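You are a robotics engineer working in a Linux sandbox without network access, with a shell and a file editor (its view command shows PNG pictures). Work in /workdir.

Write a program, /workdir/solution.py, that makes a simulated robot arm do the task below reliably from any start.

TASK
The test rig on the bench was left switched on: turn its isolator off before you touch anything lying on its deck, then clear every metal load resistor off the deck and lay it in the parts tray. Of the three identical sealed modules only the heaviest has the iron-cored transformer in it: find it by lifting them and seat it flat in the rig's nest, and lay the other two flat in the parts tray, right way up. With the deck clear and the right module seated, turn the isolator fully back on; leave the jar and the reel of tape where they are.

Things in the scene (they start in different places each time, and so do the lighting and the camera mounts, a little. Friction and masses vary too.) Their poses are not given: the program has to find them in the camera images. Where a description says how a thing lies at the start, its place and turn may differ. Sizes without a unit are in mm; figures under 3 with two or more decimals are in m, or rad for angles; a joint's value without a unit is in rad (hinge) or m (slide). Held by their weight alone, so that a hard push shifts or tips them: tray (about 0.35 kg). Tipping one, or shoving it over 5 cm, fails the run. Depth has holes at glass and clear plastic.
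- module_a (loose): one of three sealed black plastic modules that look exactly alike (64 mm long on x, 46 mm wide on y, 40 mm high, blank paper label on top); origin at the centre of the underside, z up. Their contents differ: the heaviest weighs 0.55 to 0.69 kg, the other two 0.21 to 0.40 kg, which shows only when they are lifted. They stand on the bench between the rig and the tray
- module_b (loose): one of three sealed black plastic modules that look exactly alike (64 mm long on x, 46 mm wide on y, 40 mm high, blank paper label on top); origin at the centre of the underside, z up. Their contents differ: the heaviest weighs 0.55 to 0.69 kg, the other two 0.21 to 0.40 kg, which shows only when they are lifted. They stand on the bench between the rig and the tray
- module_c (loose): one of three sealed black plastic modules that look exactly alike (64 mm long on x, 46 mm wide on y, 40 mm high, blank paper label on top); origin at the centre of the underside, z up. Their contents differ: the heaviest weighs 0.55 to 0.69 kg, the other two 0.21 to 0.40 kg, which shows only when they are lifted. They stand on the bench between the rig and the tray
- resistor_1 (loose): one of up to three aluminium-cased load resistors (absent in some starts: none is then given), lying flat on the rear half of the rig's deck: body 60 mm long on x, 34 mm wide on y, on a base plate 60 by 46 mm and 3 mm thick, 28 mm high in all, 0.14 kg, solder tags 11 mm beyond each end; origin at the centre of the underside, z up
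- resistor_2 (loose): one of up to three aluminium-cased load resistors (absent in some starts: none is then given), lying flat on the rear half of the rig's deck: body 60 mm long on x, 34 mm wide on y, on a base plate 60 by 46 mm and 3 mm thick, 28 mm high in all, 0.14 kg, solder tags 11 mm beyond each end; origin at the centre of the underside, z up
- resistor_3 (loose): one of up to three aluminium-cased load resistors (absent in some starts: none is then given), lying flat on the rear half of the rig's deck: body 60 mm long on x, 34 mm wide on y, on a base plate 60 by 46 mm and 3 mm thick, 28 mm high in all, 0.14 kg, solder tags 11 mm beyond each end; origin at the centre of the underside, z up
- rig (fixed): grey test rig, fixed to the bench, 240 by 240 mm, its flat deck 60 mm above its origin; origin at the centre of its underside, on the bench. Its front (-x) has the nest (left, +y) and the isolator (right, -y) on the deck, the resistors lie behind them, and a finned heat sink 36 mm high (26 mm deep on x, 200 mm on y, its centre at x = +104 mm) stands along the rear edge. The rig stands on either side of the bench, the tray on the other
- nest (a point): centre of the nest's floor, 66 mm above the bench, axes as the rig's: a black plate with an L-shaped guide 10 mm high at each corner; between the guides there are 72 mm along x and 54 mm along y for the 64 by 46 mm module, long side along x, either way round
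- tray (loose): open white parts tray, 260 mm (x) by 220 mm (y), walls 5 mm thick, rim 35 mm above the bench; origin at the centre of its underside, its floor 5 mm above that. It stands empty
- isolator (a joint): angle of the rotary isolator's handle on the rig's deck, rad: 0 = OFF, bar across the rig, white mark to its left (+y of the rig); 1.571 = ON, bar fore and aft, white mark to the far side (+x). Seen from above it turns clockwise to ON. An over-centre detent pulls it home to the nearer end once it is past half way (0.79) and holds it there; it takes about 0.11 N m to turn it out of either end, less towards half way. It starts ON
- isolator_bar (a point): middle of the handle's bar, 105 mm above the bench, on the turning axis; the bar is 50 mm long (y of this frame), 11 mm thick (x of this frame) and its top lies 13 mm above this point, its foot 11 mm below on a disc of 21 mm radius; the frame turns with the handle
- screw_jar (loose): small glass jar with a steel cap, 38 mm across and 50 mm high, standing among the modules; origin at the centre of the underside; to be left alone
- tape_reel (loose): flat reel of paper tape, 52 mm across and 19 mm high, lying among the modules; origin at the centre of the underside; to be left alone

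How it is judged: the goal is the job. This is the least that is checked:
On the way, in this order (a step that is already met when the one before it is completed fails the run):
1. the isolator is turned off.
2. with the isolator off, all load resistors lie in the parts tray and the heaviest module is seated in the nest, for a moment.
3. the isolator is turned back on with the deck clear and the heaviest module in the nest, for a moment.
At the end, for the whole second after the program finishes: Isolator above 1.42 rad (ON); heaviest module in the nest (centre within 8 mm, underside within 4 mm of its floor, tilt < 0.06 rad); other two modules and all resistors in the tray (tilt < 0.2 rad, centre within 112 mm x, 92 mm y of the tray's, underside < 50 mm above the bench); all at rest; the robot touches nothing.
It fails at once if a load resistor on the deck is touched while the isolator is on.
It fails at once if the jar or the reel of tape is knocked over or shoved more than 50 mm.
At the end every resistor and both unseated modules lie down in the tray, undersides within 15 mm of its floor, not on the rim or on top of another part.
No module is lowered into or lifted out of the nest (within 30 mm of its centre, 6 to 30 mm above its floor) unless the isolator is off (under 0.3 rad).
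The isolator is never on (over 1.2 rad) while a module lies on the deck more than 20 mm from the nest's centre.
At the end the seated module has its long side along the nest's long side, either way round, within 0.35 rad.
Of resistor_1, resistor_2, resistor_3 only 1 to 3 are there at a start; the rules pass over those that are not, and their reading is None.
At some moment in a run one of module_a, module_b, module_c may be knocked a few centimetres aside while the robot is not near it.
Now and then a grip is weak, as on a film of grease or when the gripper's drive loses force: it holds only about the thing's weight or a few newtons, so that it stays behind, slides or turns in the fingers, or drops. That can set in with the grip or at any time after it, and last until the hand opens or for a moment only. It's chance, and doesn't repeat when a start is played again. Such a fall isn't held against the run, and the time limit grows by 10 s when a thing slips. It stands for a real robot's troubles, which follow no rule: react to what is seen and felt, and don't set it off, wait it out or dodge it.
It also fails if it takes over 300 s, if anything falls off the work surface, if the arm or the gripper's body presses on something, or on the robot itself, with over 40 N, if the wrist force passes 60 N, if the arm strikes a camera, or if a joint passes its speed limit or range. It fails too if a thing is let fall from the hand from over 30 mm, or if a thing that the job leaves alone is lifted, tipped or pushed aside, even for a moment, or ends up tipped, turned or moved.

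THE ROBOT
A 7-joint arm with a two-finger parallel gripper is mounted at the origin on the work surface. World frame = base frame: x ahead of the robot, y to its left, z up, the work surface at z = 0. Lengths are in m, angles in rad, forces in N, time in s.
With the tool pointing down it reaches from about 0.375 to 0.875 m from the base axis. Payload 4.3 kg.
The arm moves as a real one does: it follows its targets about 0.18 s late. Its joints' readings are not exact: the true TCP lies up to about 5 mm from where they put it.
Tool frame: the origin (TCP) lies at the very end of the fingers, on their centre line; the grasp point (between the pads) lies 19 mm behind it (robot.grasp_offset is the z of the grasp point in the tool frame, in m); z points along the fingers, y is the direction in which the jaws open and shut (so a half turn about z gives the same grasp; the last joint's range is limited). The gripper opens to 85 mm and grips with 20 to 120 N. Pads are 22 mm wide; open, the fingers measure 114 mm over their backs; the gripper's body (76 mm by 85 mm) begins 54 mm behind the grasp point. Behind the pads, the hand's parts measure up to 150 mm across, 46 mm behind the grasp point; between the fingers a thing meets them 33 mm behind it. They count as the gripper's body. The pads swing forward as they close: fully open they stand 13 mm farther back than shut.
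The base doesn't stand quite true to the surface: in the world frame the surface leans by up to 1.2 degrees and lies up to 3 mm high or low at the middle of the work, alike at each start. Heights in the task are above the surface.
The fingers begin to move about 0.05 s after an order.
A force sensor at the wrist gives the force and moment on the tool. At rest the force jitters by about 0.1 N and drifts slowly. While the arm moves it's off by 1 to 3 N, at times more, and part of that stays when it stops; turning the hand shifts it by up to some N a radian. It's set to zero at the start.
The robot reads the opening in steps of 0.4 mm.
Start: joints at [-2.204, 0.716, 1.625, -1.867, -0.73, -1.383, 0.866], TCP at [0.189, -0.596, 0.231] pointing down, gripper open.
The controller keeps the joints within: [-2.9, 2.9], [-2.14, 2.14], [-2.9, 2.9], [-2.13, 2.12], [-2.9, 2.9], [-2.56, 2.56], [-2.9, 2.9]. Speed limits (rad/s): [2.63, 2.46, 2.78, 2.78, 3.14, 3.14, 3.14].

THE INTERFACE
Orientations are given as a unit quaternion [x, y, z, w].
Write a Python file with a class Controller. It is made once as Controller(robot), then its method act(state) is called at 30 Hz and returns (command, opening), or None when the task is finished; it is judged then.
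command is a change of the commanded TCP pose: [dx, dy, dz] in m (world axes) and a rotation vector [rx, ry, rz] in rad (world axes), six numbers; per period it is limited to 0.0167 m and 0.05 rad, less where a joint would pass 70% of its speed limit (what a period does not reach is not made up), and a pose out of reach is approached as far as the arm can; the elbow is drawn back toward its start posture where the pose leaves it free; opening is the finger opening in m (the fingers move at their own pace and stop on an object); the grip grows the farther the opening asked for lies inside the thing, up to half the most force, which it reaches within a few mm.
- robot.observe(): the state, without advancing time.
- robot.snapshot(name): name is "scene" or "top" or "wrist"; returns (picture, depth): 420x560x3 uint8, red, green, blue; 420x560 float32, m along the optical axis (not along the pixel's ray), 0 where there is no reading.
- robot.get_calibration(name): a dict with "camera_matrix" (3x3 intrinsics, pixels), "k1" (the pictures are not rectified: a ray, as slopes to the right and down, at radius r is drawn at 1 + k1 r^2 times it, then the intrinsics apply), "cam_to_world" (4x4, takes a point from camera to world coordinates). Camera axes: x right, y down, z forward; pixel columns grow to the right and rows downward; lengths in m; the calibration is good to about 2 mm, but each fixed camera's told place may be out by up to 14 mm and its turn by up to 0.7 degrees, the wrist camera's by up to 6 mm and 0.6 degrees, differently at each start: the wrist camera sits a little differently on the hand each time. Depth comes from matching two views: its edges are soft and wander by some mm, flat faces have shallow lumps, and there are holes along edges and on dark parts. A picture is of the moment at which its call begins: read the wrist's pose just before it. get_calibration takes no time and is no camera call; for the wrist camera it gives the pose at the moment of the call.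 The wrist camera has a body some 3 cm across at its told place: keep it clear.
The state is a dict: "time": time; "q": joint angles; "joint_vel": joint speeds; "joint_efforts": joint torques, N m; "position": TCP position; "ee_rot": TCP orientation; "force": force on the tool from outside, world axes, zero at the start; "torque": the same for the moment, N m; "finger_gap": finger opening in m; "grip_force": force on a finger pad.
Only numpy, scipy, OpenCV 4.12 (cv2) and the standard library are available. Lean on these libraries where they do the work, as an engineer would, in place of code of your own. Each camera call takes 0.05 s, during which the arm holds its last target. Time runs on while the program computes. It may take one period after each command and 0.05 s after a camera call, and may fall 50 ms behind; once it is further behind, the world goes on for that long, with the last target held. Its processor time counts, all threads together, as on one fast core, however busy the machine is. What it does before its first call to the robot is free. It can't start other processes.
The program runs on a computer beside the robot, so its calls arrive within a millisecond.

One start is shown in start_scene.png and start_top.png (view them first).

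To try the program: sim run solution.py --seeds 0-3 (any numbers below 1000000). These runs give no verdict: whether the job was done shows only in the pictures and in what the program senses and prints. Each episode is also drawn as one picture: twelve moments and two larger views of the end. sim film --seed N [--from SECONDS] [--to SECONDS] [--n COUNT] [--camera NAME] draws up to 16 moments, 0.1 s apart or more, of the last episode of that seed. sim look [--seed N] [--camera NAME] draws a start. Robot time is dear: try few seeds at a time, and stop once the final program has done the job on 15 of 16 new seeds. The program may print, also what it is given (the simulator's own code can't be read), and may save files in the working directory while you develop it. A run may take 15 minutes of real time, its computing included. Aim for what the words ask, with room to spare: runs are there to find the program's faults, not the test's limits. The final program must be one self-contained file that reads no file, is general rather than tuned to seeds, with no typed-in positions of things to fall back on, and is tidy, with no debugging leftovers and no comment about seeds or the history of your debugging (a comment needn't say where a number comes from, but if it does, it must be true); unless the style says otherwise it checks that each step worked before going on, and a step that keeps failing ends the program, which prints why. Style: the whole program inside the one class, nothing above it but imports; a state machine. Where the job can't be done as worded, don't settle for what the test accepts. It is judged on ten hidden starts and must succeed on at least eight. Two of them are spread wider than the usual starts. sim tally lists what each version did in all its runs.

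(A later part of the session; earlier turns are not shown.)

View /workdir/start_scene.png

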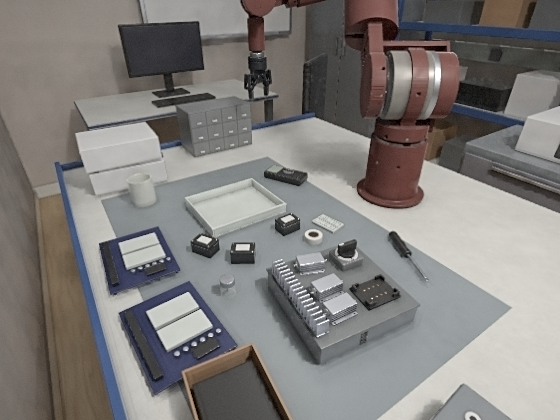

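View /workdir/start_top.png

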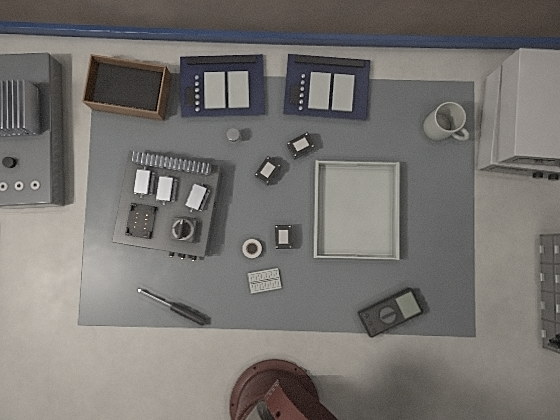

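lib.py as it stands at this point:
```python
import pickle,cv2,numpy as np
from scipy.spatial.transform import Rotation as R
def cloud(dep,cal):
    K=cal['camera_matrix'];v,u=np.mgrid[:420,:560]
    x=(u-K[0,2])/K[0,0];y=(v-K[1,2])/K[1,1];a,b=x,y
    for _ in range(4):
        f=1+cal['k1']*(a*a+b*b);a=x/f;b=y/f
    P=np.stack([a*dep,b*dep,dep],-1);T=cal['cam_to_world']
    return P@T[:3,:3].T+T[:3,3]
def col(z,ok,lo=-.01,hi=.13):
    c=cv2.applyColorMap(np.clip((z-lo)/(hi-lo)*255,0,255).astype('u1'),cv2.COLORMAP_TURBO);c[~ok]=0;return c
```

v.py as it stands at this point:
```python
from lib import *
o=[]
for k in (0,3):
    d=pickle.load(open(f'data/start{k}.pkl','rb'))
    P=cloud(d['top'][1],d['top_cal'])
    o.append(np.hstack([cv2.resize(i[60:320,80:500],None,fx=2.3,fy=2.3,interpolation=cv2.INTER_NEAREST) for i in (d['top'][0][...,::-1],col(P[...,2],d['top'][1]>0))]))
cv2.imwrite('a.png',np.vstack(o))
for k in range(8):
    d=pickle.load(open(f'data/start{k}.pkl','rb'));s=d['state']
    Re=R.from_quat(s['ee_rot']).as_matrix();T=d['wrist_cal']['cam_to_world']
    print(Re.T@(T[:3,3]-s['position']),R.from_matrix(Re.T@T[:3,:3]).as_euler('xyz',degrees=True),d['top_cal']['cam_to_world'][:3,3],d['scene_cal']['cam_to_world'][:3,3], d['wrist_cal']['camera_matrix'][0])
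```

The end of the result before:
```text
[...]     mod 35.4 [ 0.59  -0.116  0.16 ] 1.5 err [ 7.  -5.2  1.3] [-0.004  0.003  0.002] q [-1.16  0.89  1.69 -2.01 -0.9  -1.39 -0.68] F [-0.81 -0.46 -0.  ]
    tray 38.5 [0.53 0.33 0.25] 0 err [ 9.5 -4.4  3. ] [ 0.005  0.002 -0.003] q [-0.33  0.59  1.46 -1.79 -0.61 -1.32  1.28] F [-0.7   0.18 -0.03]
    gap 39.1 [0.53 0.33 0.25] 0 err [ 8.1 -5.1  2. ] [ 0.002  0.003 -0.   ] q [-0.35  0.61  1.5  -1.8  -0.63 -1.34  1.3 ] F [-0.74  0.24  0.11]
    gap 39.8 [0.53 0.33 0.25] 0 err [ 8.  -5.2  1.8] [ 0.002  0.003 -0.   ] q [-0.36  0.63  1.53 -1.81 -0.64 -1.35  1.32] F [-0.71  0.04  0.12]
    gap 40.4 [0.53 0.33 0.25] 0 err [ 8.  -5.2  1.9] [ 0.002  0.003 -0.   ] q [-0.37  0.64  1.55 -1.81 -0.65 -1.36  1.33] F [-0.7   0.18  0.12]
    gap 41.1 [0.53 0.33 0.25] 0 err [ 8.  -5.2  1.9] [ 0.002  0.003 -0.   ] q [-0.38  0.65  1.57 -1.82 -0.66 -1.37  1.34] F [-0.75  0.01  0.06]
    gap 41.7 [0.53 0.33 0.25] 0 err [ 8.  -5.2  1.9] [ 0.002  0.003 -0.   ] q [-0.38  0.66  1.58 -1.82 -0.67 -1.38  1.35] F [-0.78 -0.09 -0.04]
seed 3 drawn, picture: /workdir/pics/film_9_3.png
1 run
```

```bash
cd /workdir; cat > v.py <<'E'
from lib import *
log,sh=pickle.load(open('data/probe0.pkl','rb'))
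def tile(idx,fn):
    o=[]
    for k in idx:
        n,st,cal,im,dep=sh[k];P=cloud(dep,cal)
        o.append(np.vstack([im[...,::-1],col(P[...,2],dep>0)]))
    cv2.imwrite(fn,np.vstack([np.hstack(o[:3]),np.hstack(o[3:])]))
tile([0,1,2,3,4,5],'a.png');tile([8,10,11,13,15,17],'b.png')
for s in sh[13:]:print(s[1]['finger_gap'],s[1]['grip_force'])
for s in log[20:135:3]:print(round(s['time'],2),np.round(s['cp']*1e3,1),np.round((s['position']-s['cp'])*1e3,1),s['force'].round(2))
E
python3 v.py
```

View /workdir/a.png

View /workdir/b.png

View /workdir/pics/film_9_3.png

```text
0.085085 0.0
0.060059999999999995 0.0
0.045814999999999995 0.0
0.03388 0.0
0.011165 0.0
0.0 0.0
0.78 [ 218.4 -547.3  232.4] [-11.6 -20.2  -0.1] [-0.57 -0.56 -0.7 ]
0.88 [ 227.5 -532.4  232.9] [-13.9 -23.8  -0. ] [ 0.43  0.24 -0.22]
0.97 [ 237.6 -515.7  233.5] [-15.8 -26.9  -0.2] [-0.02  0.04 -0.63]
1.07 [ 248.7 -497.3  234. ] [-17.4 -29.6  -0.3] [-0.24 -0.14 -0.92]
1.18 [ 260.7 -477.5  234.7] [-19.4 -32.3  -0.4] [ 0.13 -0.12 -0.07]
1.27 [ 273.5 -456.4  235.4] [-22.2 -35.5  -0.6] [-0.58 -0.12 -0.28]
1.38 [ 287.  -434.   236.1] [-22.8 -37.4  -1.4] [-1.7  -0.96  0.96]
1.48 [ 301.2 -410.6  236.8] [-19.3 -35.8  -3.8] [3.12 0.96 0.55]
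1.57 [ 315.9 -386.4  237.6] [-23.6 -40.7  -2.8] [-0.53 -0.67 -0.29]
1.68 [ 330.9 -361.6  238.4] [-29.8 -47.6   1.6] [-0.26 -0.88  0.52]
1.77 [ 346.3 -336.2  239.2] [-28.4 -49.7   4.2] [ 0.05 -0.32  0.67]
1.88 [ 361.8 -310.6  240. ] [-25.6 -48.7   3.5] [ 0.33 -0.87 -1.08]
1.98 [ 377.4 -284.8  240.9] [-24.4 -47.8   2. ] [-0.02 -0.73  0.26]
2.08 [ 393.  -259.2  241.7] [-24.  -47.4   1.4] [-1.45  0.35  0.19]
2.17 [ 408.3 -233.9  242.5] [-23.5 -46.7   1.4] [-0.75  0.61 -0.9 ]
2.27 [ 423.4 -209.   243.3] [-22.9 -45.6   1.4] [ 0.76  0.67 -0.33]
2.38 [ 438.1 -184.8  244.1] [-22.5 -45.2   1.3] [-0.59  0.23  0.46]
2.48 [ 452.2 -161.4  244.8] [-21.9 -43.7   1. ] [-0.32 -0.41  0.1 ]
2.58 [ 465.7 -139.1  245.5] [-22.5 -40.4   0.4] [-0.58 -0.09 -0.68]
2.67 [ 478.6 -117.9  246.2] [-25.5 -38.3  -1.3] [-0.17  0.67 -1.34]
2.77 [490.6 -98.1 246.9] [-26.8 -36.3  -2.8] [-0.28 -0.38 -0.03]
2.88 [501.7 -79.8 247.4] [-24.9 -34.   -2.6] [-0.48 -0.67 -0.84]
2.98 [511.8 -63.1 248. ] [-22.7 -31.4  -2.3] [-0.43 -0.38 -0.54]
3.08 [520.9 -48.1 248.5] [-21.  -28.4  -2.3] [-2.13 -0.68  0.19]
3.17 [528.8 -35.  248.9] [-19.2 -25.5  -2.1] [-1.09  1.12 -0.72]
3.27 [535.5 -23.9 249.2] [-15.8 -22.7  -1.3] [-0.37  0.46 -0.49]
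3.38 [541.  -14.8 249.5] [-11.6 -18.6  -0.7] [-0.68 -0.11 -0.1 ]
3.48 [545.2  -7.9 249.7] [ -8.8 -14.3  -0.6] [-0.49  0.56  0.2 ]
3.58 [548.1  -3.1 249.9] [ -6.8 -10.5  -0.6] [-1.13  0.41  0.08]
3.67 [ 5.497e+02 -5.000e-01  2.500e+02] [-4.5 -7.  -0.3] [-0.71  0.13 -0.1 ]
3.77 [550.   0. 250.] [-2.1 -3.4  0.1] [-0.36  0.19  0.03]
3.88 [550.   0. 250.] [-0.8 -1.6  0.3] [-0.73  0.11 -0.25]
3.98 [550.   0. 250.] [-0.6 -1.4  0.3] [-0.8  -0.15 -0.03]
4.08 [550.   0. 250.] [-0.6 -1.6  0.4] [-0.94 -0.02 -0.11]
4.17 [550.   0. 250.] [-0.6 -1.5  0.4] [-0.75 -0.01 -0.16]
4.28 [550.   0. 250.] [-0.6 -1.5  0.4] [-0.56 -0.05 -0.03]
4.42 [ 5.499e+02 -3.000e-01  2.500e+02] [-0.2 -0.8  0.4] [-0.83  0.01 -0.07]
4.53 [549.  -5. 250.] [0.9 4.1 0.4] [-0.87 -0.31  0.11]
4.62 [547. -15. 250.] [ 2.9 13.8  0.5] [-1.08  0.64 -0.  ]
```

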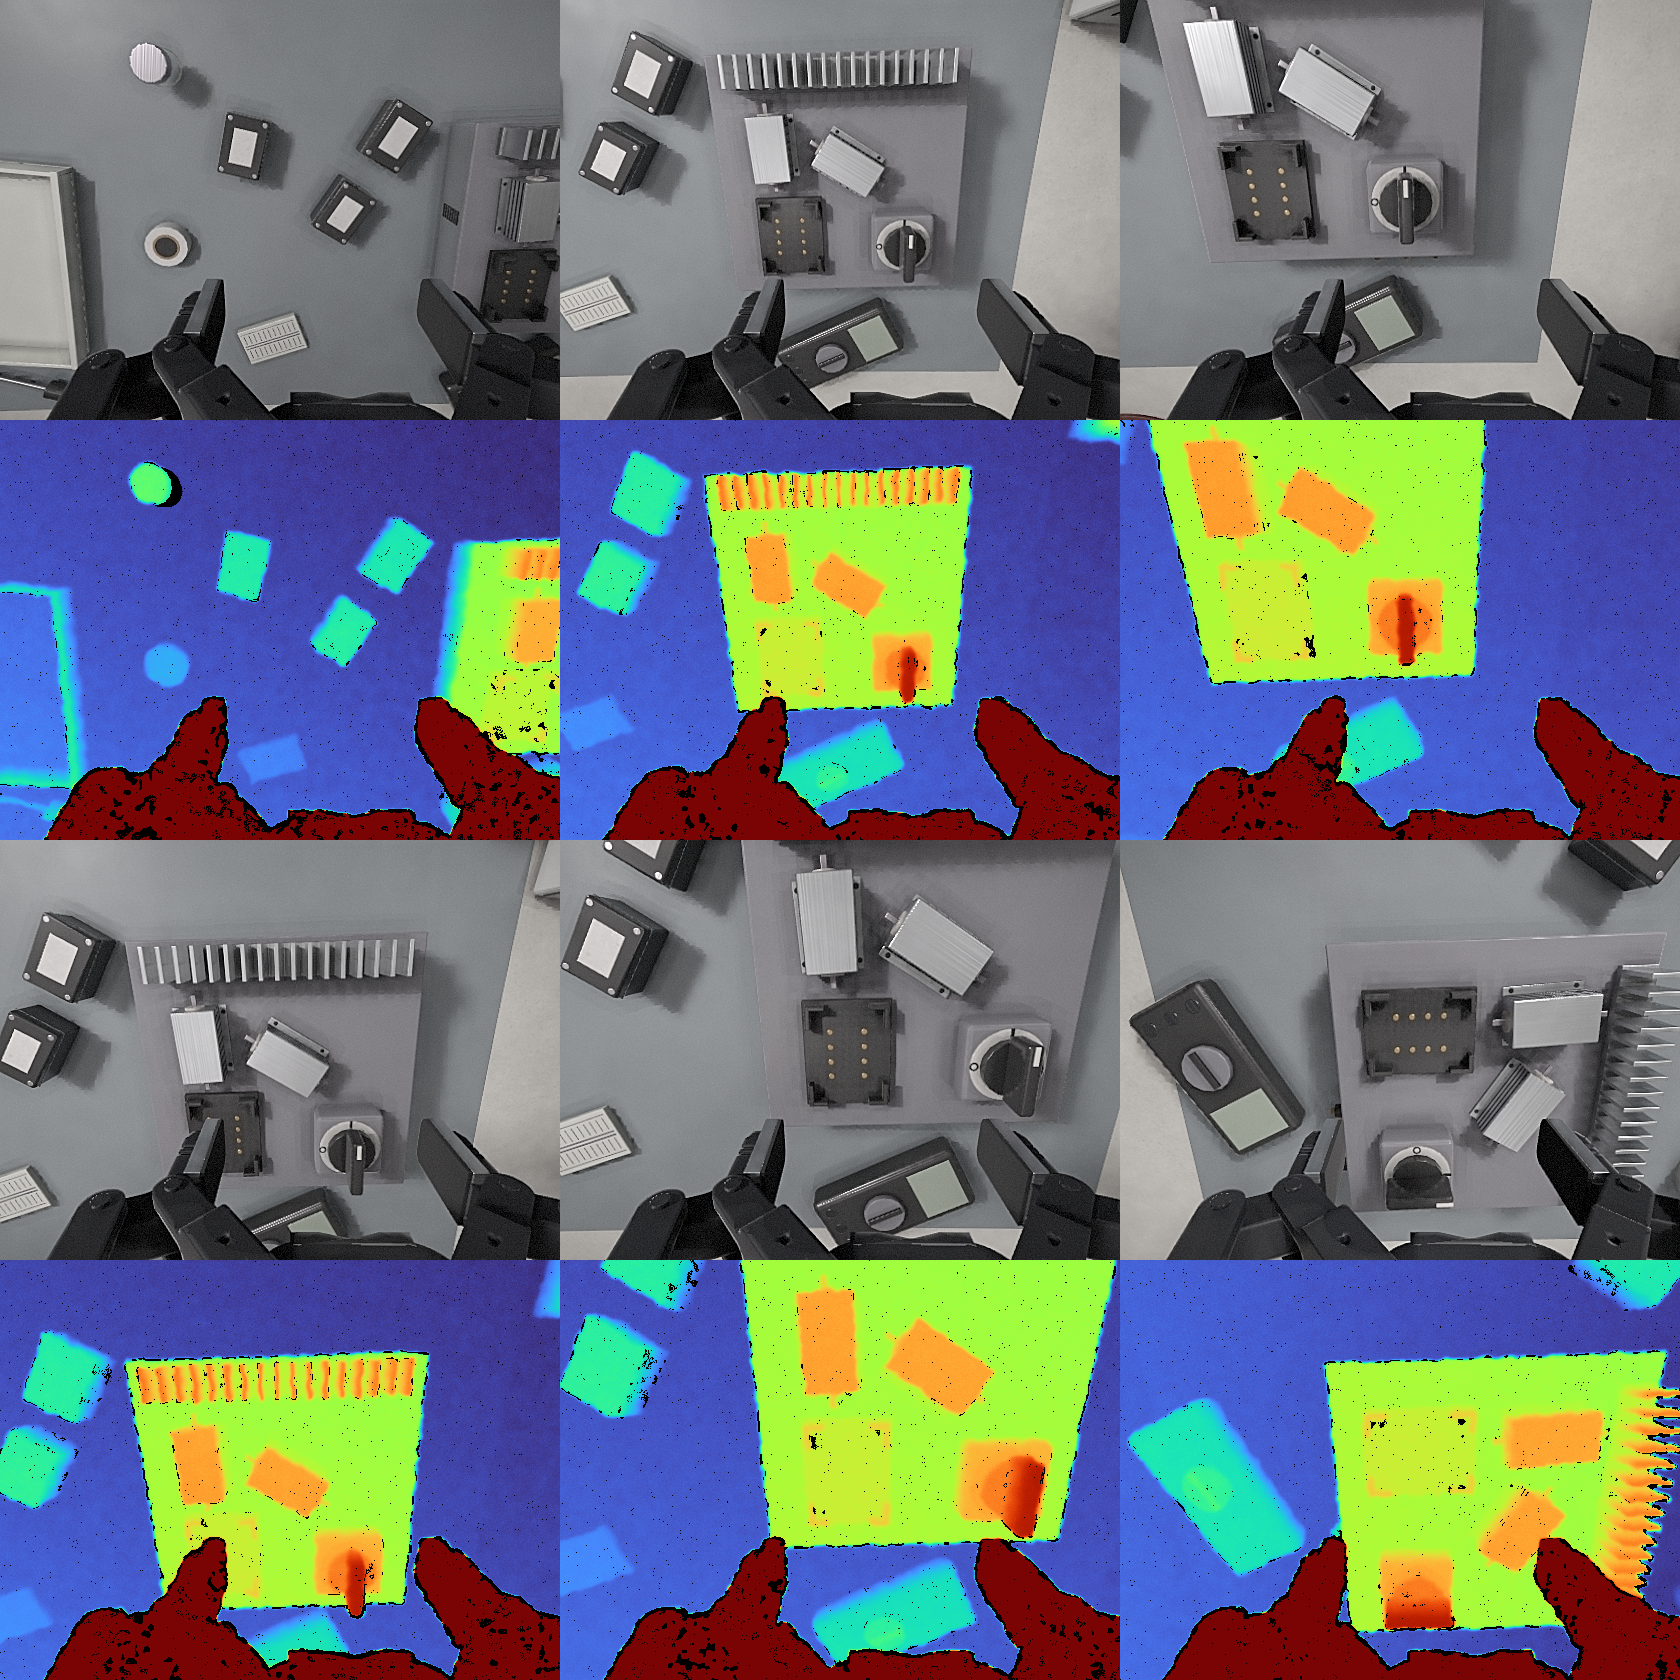

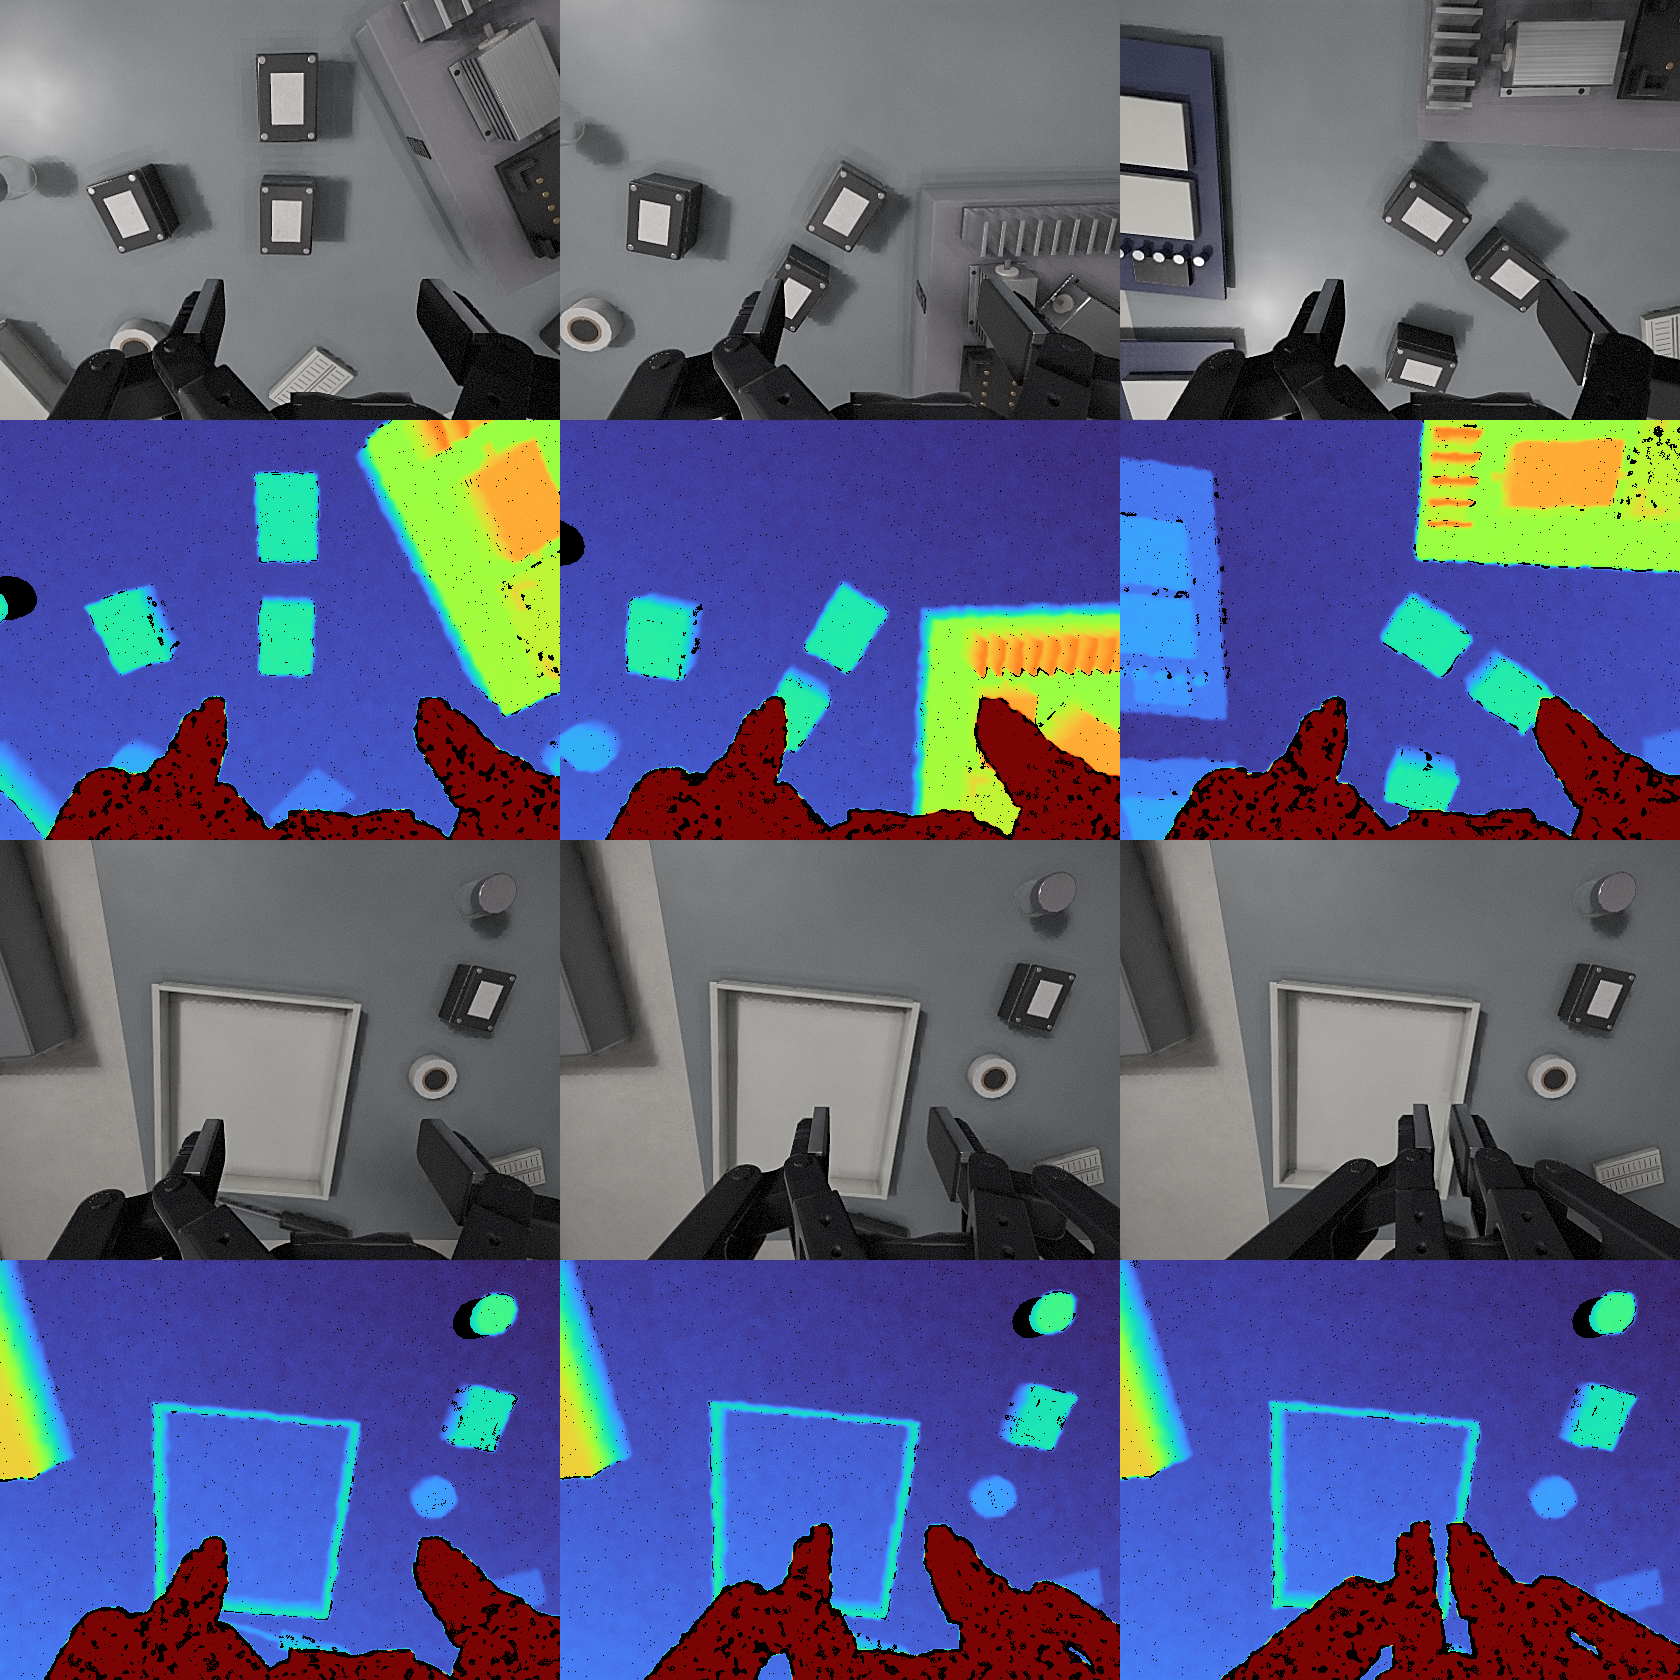

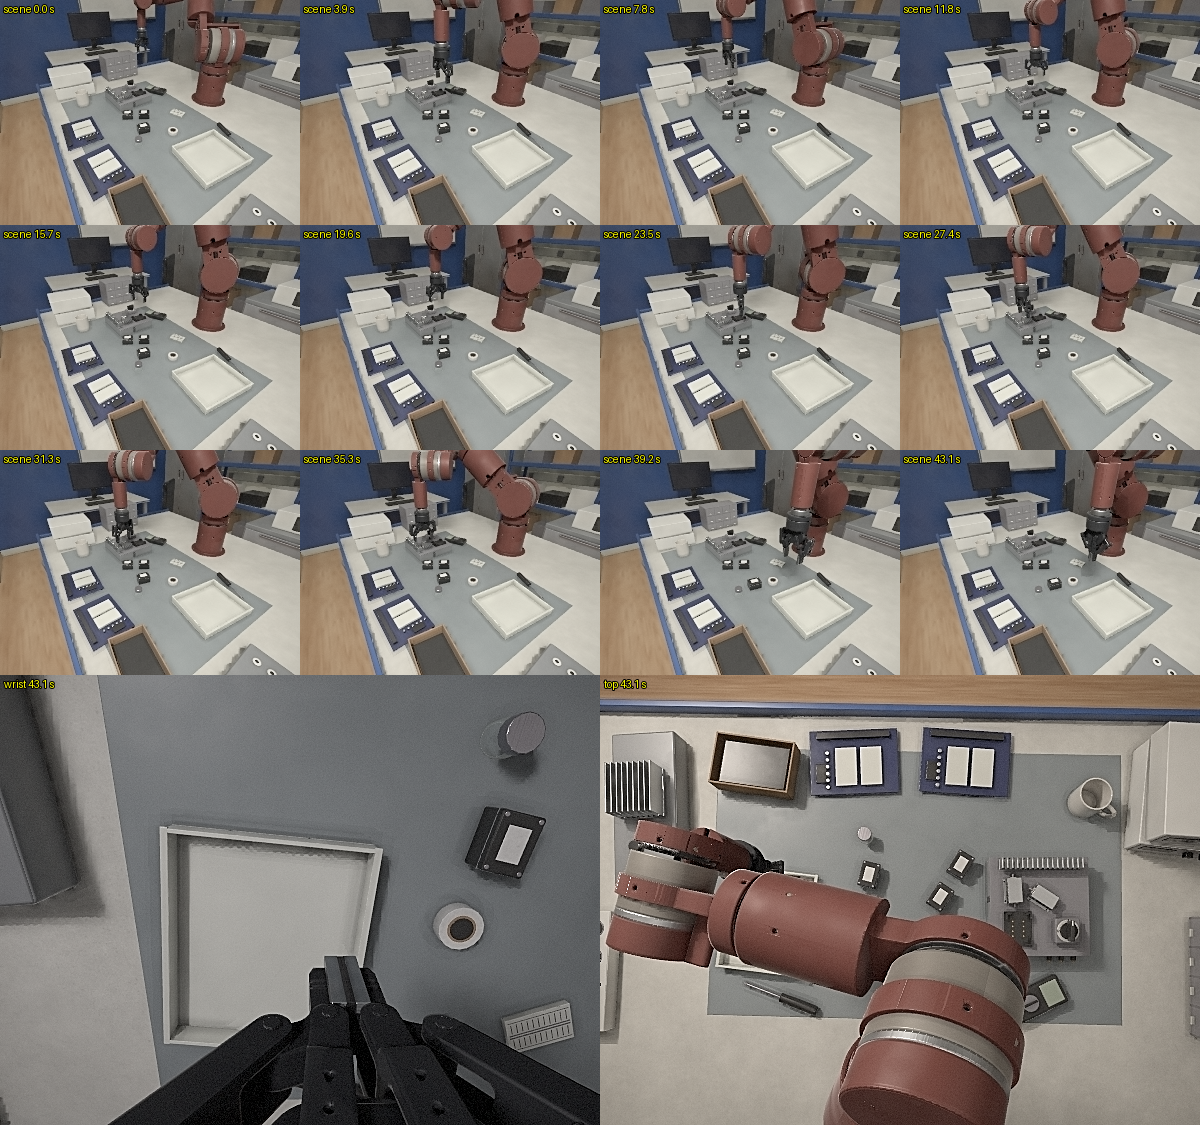

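```bash
cd /workdir; cat > v.py <<'E'
from lib import *
from scipy import ndimage as ndi
log,sh=pickle.load(open('data/probe0.pkl','rb'))
np.set_printoptions(suppress=True,precision=1,linewidth=150)
def plane(P):
    A=np.c_[P[:,:2],np.ones(len(P))];c=np.array([0,0,np.percentile(P[:,2],20)])
    for t in (.015,.008,.004,.003,.002):
        k=abs(P[:,2]-A@c)<t;c=np.linalg.lstsq(A[k],P[k,2],rcond=None)[0]
    return c,np.std((P[:,2]-A@c)[k])
for n,st,cal,im,dep in sh[:14]:
    P=cloud(dep,cal);c,sd=plane(P[dep>.2][::7]);h=P[...,2]-P[...,:2]@c[:2]-c[2];h[dep==0]=-1
    print(n,'plane',c[:2]*1e3,round(1e3*(c@[*st['position'][:2],1]),1),'sd',round(sd*1e3,2),'deck',np.median(h[(h>.055)&(h<.064)])*1e3)
    g=im[...,0].astype(int)-im[...,2]
    lab,m=ndi.label((g>25)&(ndi.median_filter(h,5)>.06)&(h<.08))
    rays=cloud(np.ones_like(dep),cal)-cal['cam_to_world'][:3,3];o=cal['cam_to_world'][:3,3]
    def at(H):
        t=(H+c[2]+o[:2]@c[:2]-o[2])/(rays[...,2]-rays[...,:2]@c[:2]);return o+rays*t[...,None]
    Q=at(.0665)
    pts=np.array([Q[lab==k].mean(0) for k in range(1,m+1) if (lab==k).sum()>3])
    if len(pts)==8:print('  pins',pts.mean(0)*1e3,np.median(h[(lab>0)&(h>0)])*1e3,((pts-pts.mean(0))[:,:2]*1e3).round(1).tolist())
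    b=(h>.112)&(h<.125)&(np.hypot(P[...,0]-.43,P[...,1]+.376)<.06)
    if b.sum()>50:
        print('  bar',cv2.minAreaRect((P[b][:,:2]*1e3).astype('f4')),P[b].mean(0)*1e3,np.median(h[b]))
    Q=at(.04);lab,m=ndi.label((im.min(2)>150)&(abs(ndi.median_filter(h,3)-.04)<.004))
    for k in range(1,m+1):
        if (lab==k).sum()>300:print('  label',np.hstack(cv2.minAreaRect((Q[lab==k][:,:2]*1e3).astype('f4'))),np.median(h[lab==k])*1e3)
o=[]
for n,st,cal,im,dep in sh[13:18]:
    P=(cloud(dep,cal)-st['position'])@R.from_quat(st['ee_rot']).as_matrix();P=P[(dep>0)&(P[...,2]<.02)]*1e3
    I=np.zeros((400,900),'u1');
    I[np.clip((P[:,2]*3+330).astype(int),0,399),np.clip((P[:,1]*3+300).astype(int),0,599)]=255
    I[np.clip((P[:,2]*3+330).astype(int),0,399),np.clip((P[:,0]*3+750).astype(int),0,899)]=255
    I[::30,::3]=120;I[::3,::30]=120;o.append(I)
cv2.imwrite('a.png',np.vstack([np.hstack(o[:2]),np.hstack(o[2:4])]))
from scipy.signal import lfilter
cp=np.array([s['cp'] for s in log[1:130]]);p=np.array([s['position'] for s in log[1:130]])
for d in range(0,6):
  for a in (.2,.25,.3,.4,.5,.7,1):
    x=np.vstack([np.repeat(cp[:1],d,0),cp])[:len(cp)]-cp[0];y=lfilter([a],[1,a-1],x,axis=0)+cp[0]
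    e=np.std(y-p)*1e3
    if e<2.5:print(d,a,e)
E
python3 v.py 2>&1 | grep -v Warn
```

View /workdir/a.png

```text
mid plane [-16.1   9.7] 0.4 sd 0.81 deck 59.820410404458634
  label [ 593.2 -105.4   24.5   36.1   59.1] 39.73647715335465
  label [583.8  56.4  23.9  36.5  76.9] 39.555660058887334
  label [509.8 -54.6  24.4  36.3  57.6] 40.246611065358245
rig plane [-13.9   7.7] 1.3 sd 0.84 deck 59.82934382981428
  pins [ 435.2 -246.8   69.1] 66.16989657365886 [[17.7, 13.4], [18.3, -12.5], [5.7, 13.3], [6.2, -13.0], [-5.4, -12.9], [-6.3, 12.8], [-18.4, 12.5], [-17.7, -13.6]]
  bar ((417.70489501953125, -384.0858154296875), (88.66853332519531, 40.5468864440918), 52.266719818115234) [ 436.8 -361.6  118.5] 0.11725803228232552
  label [ 594.5 -107.    24.4   36.6   59.8] 39.711426473660026
  label [511.2 -56.6  24.9  36.7  57.6] 39.69540472311319
iso plane [-13.9   7. ] 2.4 sd 0.79 deck 59.79815207250644
  pins [ 435.4 -247.9   69.7] 66.11460035551117 [[18.5, -12.4], [17.7, 13.4], [5.7, 13.2], [6.2, -12.8], [-5.7, -13.2], [-6.4, 12.9], [-17.6, -13.4], [-18.4, 12.3]]
  bar ((434.6454772949219, -363.42132568359375), (48.28759002685547, 10.800055503845215), 0.3817674219608307) [ 436.1 -363.6  119.3] 0.11735354526544381
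res plane [-14.5   8.1] 0.6 sd 0.79 deck 59.831404923579484
  bar ((448.085205078125, -372.78131103515625), (36.5485954284668, 77.39076232910156), 55.17438888549805) [ 436.6 -361.4  118.4] 0.11729268443004481
  label [ 594.1 -107.4   24.4   36.8   60.1] 39.67693884618414
  label [510.9 -57.   24.6  36.5  57.1] 39.74938297525563
nest plane [-14.2   6. ] 2.3 sd 0.75 deck 59.60418185003648
  pins [ 435.4 -247.9   68.9] 66.0651599385624 [[18.3, -12.4], [17.6, 13.6], [6.3, -13.0], [5.7, 13.2], [-5.6, -13.2], [-6.2, 12.8], [-18.3, 12.6], [-17.7, -13.5]]
  bar ((429.3351745605469, -361.7854309082031), (27.146833419799805, 57.37249755859375), 70.44589233398438) [ 436.4 -361.4  118.1] 0.11686342619178751
  label [ 578.4 -103.3   11.    24.9    1. ] 39.4703483063682
  label [511.1 -57.6  24.3  36.5  57.4] 39.599910747589846
nest1.6 plane [-16.7  -1.4] 2.2 sd 0.77 deck 59.72964705490823
  pins [ 434.9 -247.2   68.8] 66.28043719305084 [[5.6, 13.2], [17.6, 13.5], [-18.3, 12.6], [-6.4, 12.8], [18.4, -12.5], [6.4, -12.8], [-17.7, -13.4], [-5.6, -13.3]]
  bar ((434.1637878417969, -363.75250244140625), (36.30467987060547, 43.49799346923828), 52.72285461425781) [ 433.4 -359.8  118.5] 0.11643260023889952
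  label [ 596.5 -121.    11.6   27.9   89.1] 39.465197157664484
nest-1.6 plane [-6.9  1.4] 2.1 sd 0.75 deck 59.63317285167265
  pins [ 434.6 -248.9   68.7] 66.06771174119471 [[-5.6, -13.3], [-17.8, -13.5], [18.4, -12.6], [6.3, -12.7], [5.7, 13.0], [-6.3, 12.8], [-18.3, 12.7], [17.7, 13.6]]
  bar ((432.74981689453125, -364.4545593261719), (49.66216278076172, 11.123191833496094), 3.1554360389709473) [ 432.8 -364.1  119. ] 0.1172468579786855
  label [ 600.7 -116.7   37.2   40.    60.2] 39.5994563015357
nest0.0 plane [-14.5   5.4] 2.2 sd 0.75 deck 59.62623977513526
  pins [ 435.3 -248.1   68.8] 66.11229057701992 [[18.3, -12.4], [17.8, 13.5], [6.3, -12.9], [5.6, 13.1], [-5.6, -13.2], [-6.4, 12.9], [-17.7, -13.5], [-18.4, 12.5]]
  bar ((429.1125793457031, -364.11083984375), (14.59819507598877, 60.502540588378906), 88.92752075195312) [ 436.  -361.7  118.1] 0.11688284015838116
  label [ 577.8 -103.9   10.4   23.5    0.9] 39.37691494992404
  label [510.9 -57.8  24.4  36.6  57.6] 39.7051731424691
mod plane [-12.5   7.6] 0.7 sd 0.74 deck 59.63800389360548
  label [ 593.8 -107.    24.2   36.    59. ] 39.65993635089209
  label [584.2  54.3  24.5  36.5  76.6] 39.888675130705636
  label [510.3 -57.1  24.   36.7  58.4] 39.86263068101046
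mod plane [-16.7   8.5] -0.5 sd 0.74 deck 59.10878927451927
  label [ 593.  -106.4   24.4   36.2   59.8] 39.59839484323747
  label [583.5  55.2  24.1  36.6  76.9] 39.79666486897562
  label [509.6 -55.9  24.2  35.8  57.7] 39.8598449730502
mod plane [-16.   8.] -0.6 sd 0.75 deck 59.671613138929864
  label [ 593.4 -107.    24.3   36.5   59.8] 39.85142787874941
  label [584.   54.8  24.3  36.6  76.9] 39.7521227137759
  label [510.  -56.4  24.3  36.4  57.5] 39.86024749113603
mod plane [-7.9  5.6] -0.6 sd 0.74 deck 59.682000239798505
  label [ 592.9 -107.4   24.4   36.4   59.7] 39.76270114119254
  label [509.7 -56.9  24.4  36.2  57.8] 39.67842276959399
  label [583.7  54.3  24.9  36.4  77. ] 39.53866755452654
mod plane [-20.7   1.9] -0.6 sd 0.74 deck 59.61409635485305
  label [508.7 -55.4  24.4  36.3  57.5] 39.71849961984083
  label [ 591.9 -106.2   24.5   36.3   60. ] 39.92980115305067
tray plane [-19.6   9.7] -0.0 sd 0.82 deck 59.44854177253783
  label [558.6 127.3  23.6  35.5  76.9] 39.71971264050018
1 0.2 2.2904904251797222
2 0.25 2.248151957535314
3 0.3 1.9724633639577474
4 0.4 2.029279612402072
4 0.5 2.304440647539437
5 0.7 2.056948071403651
5 1 2.331149558578124
```

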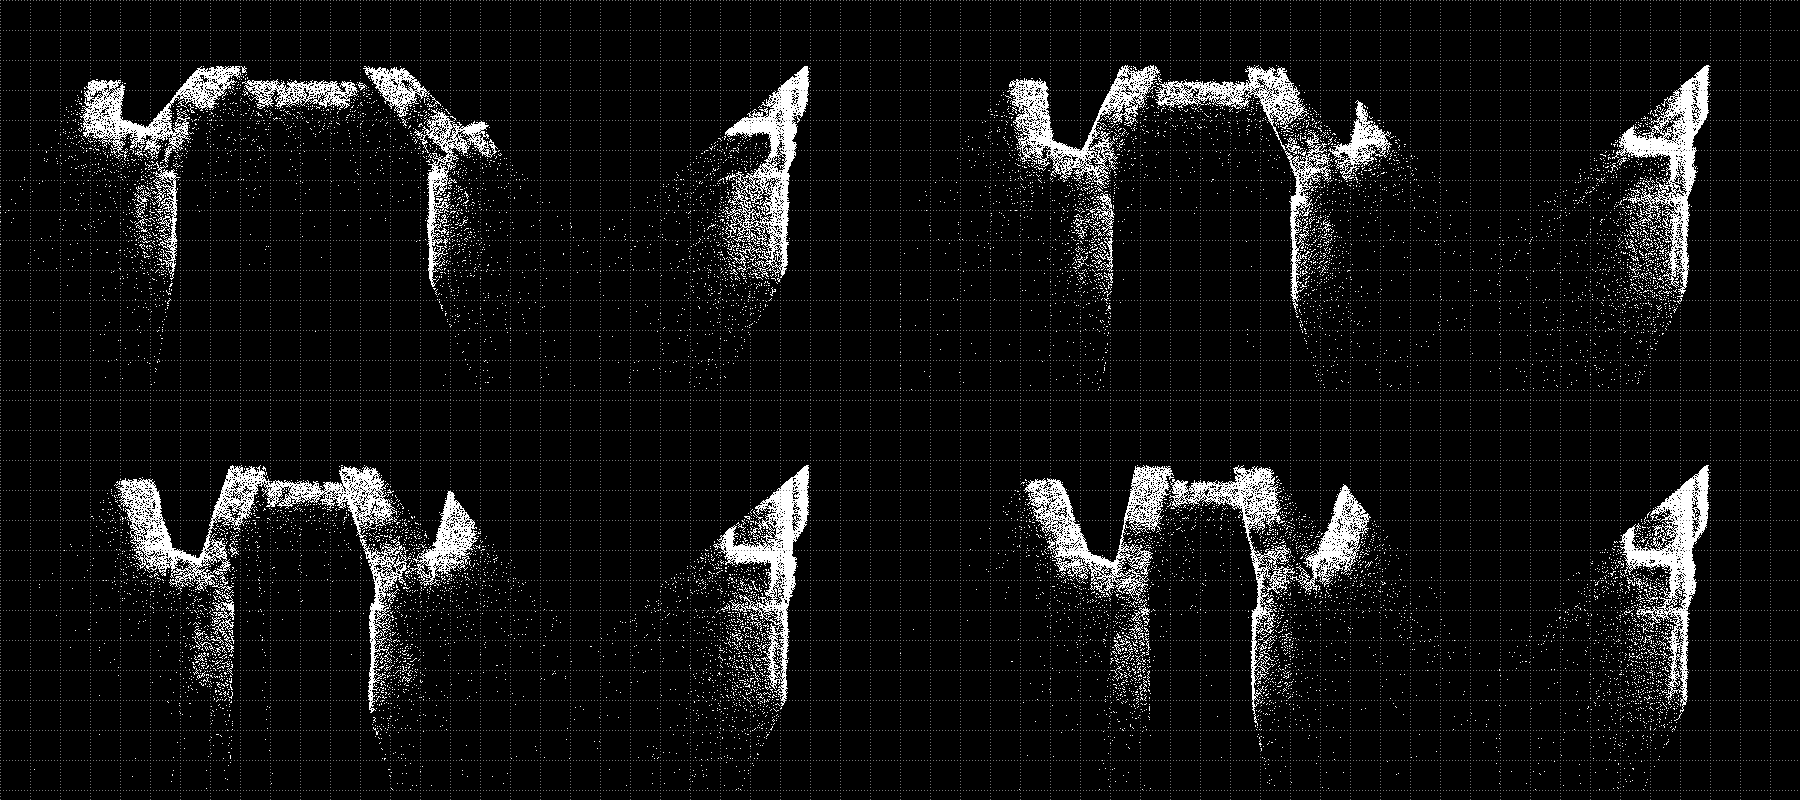

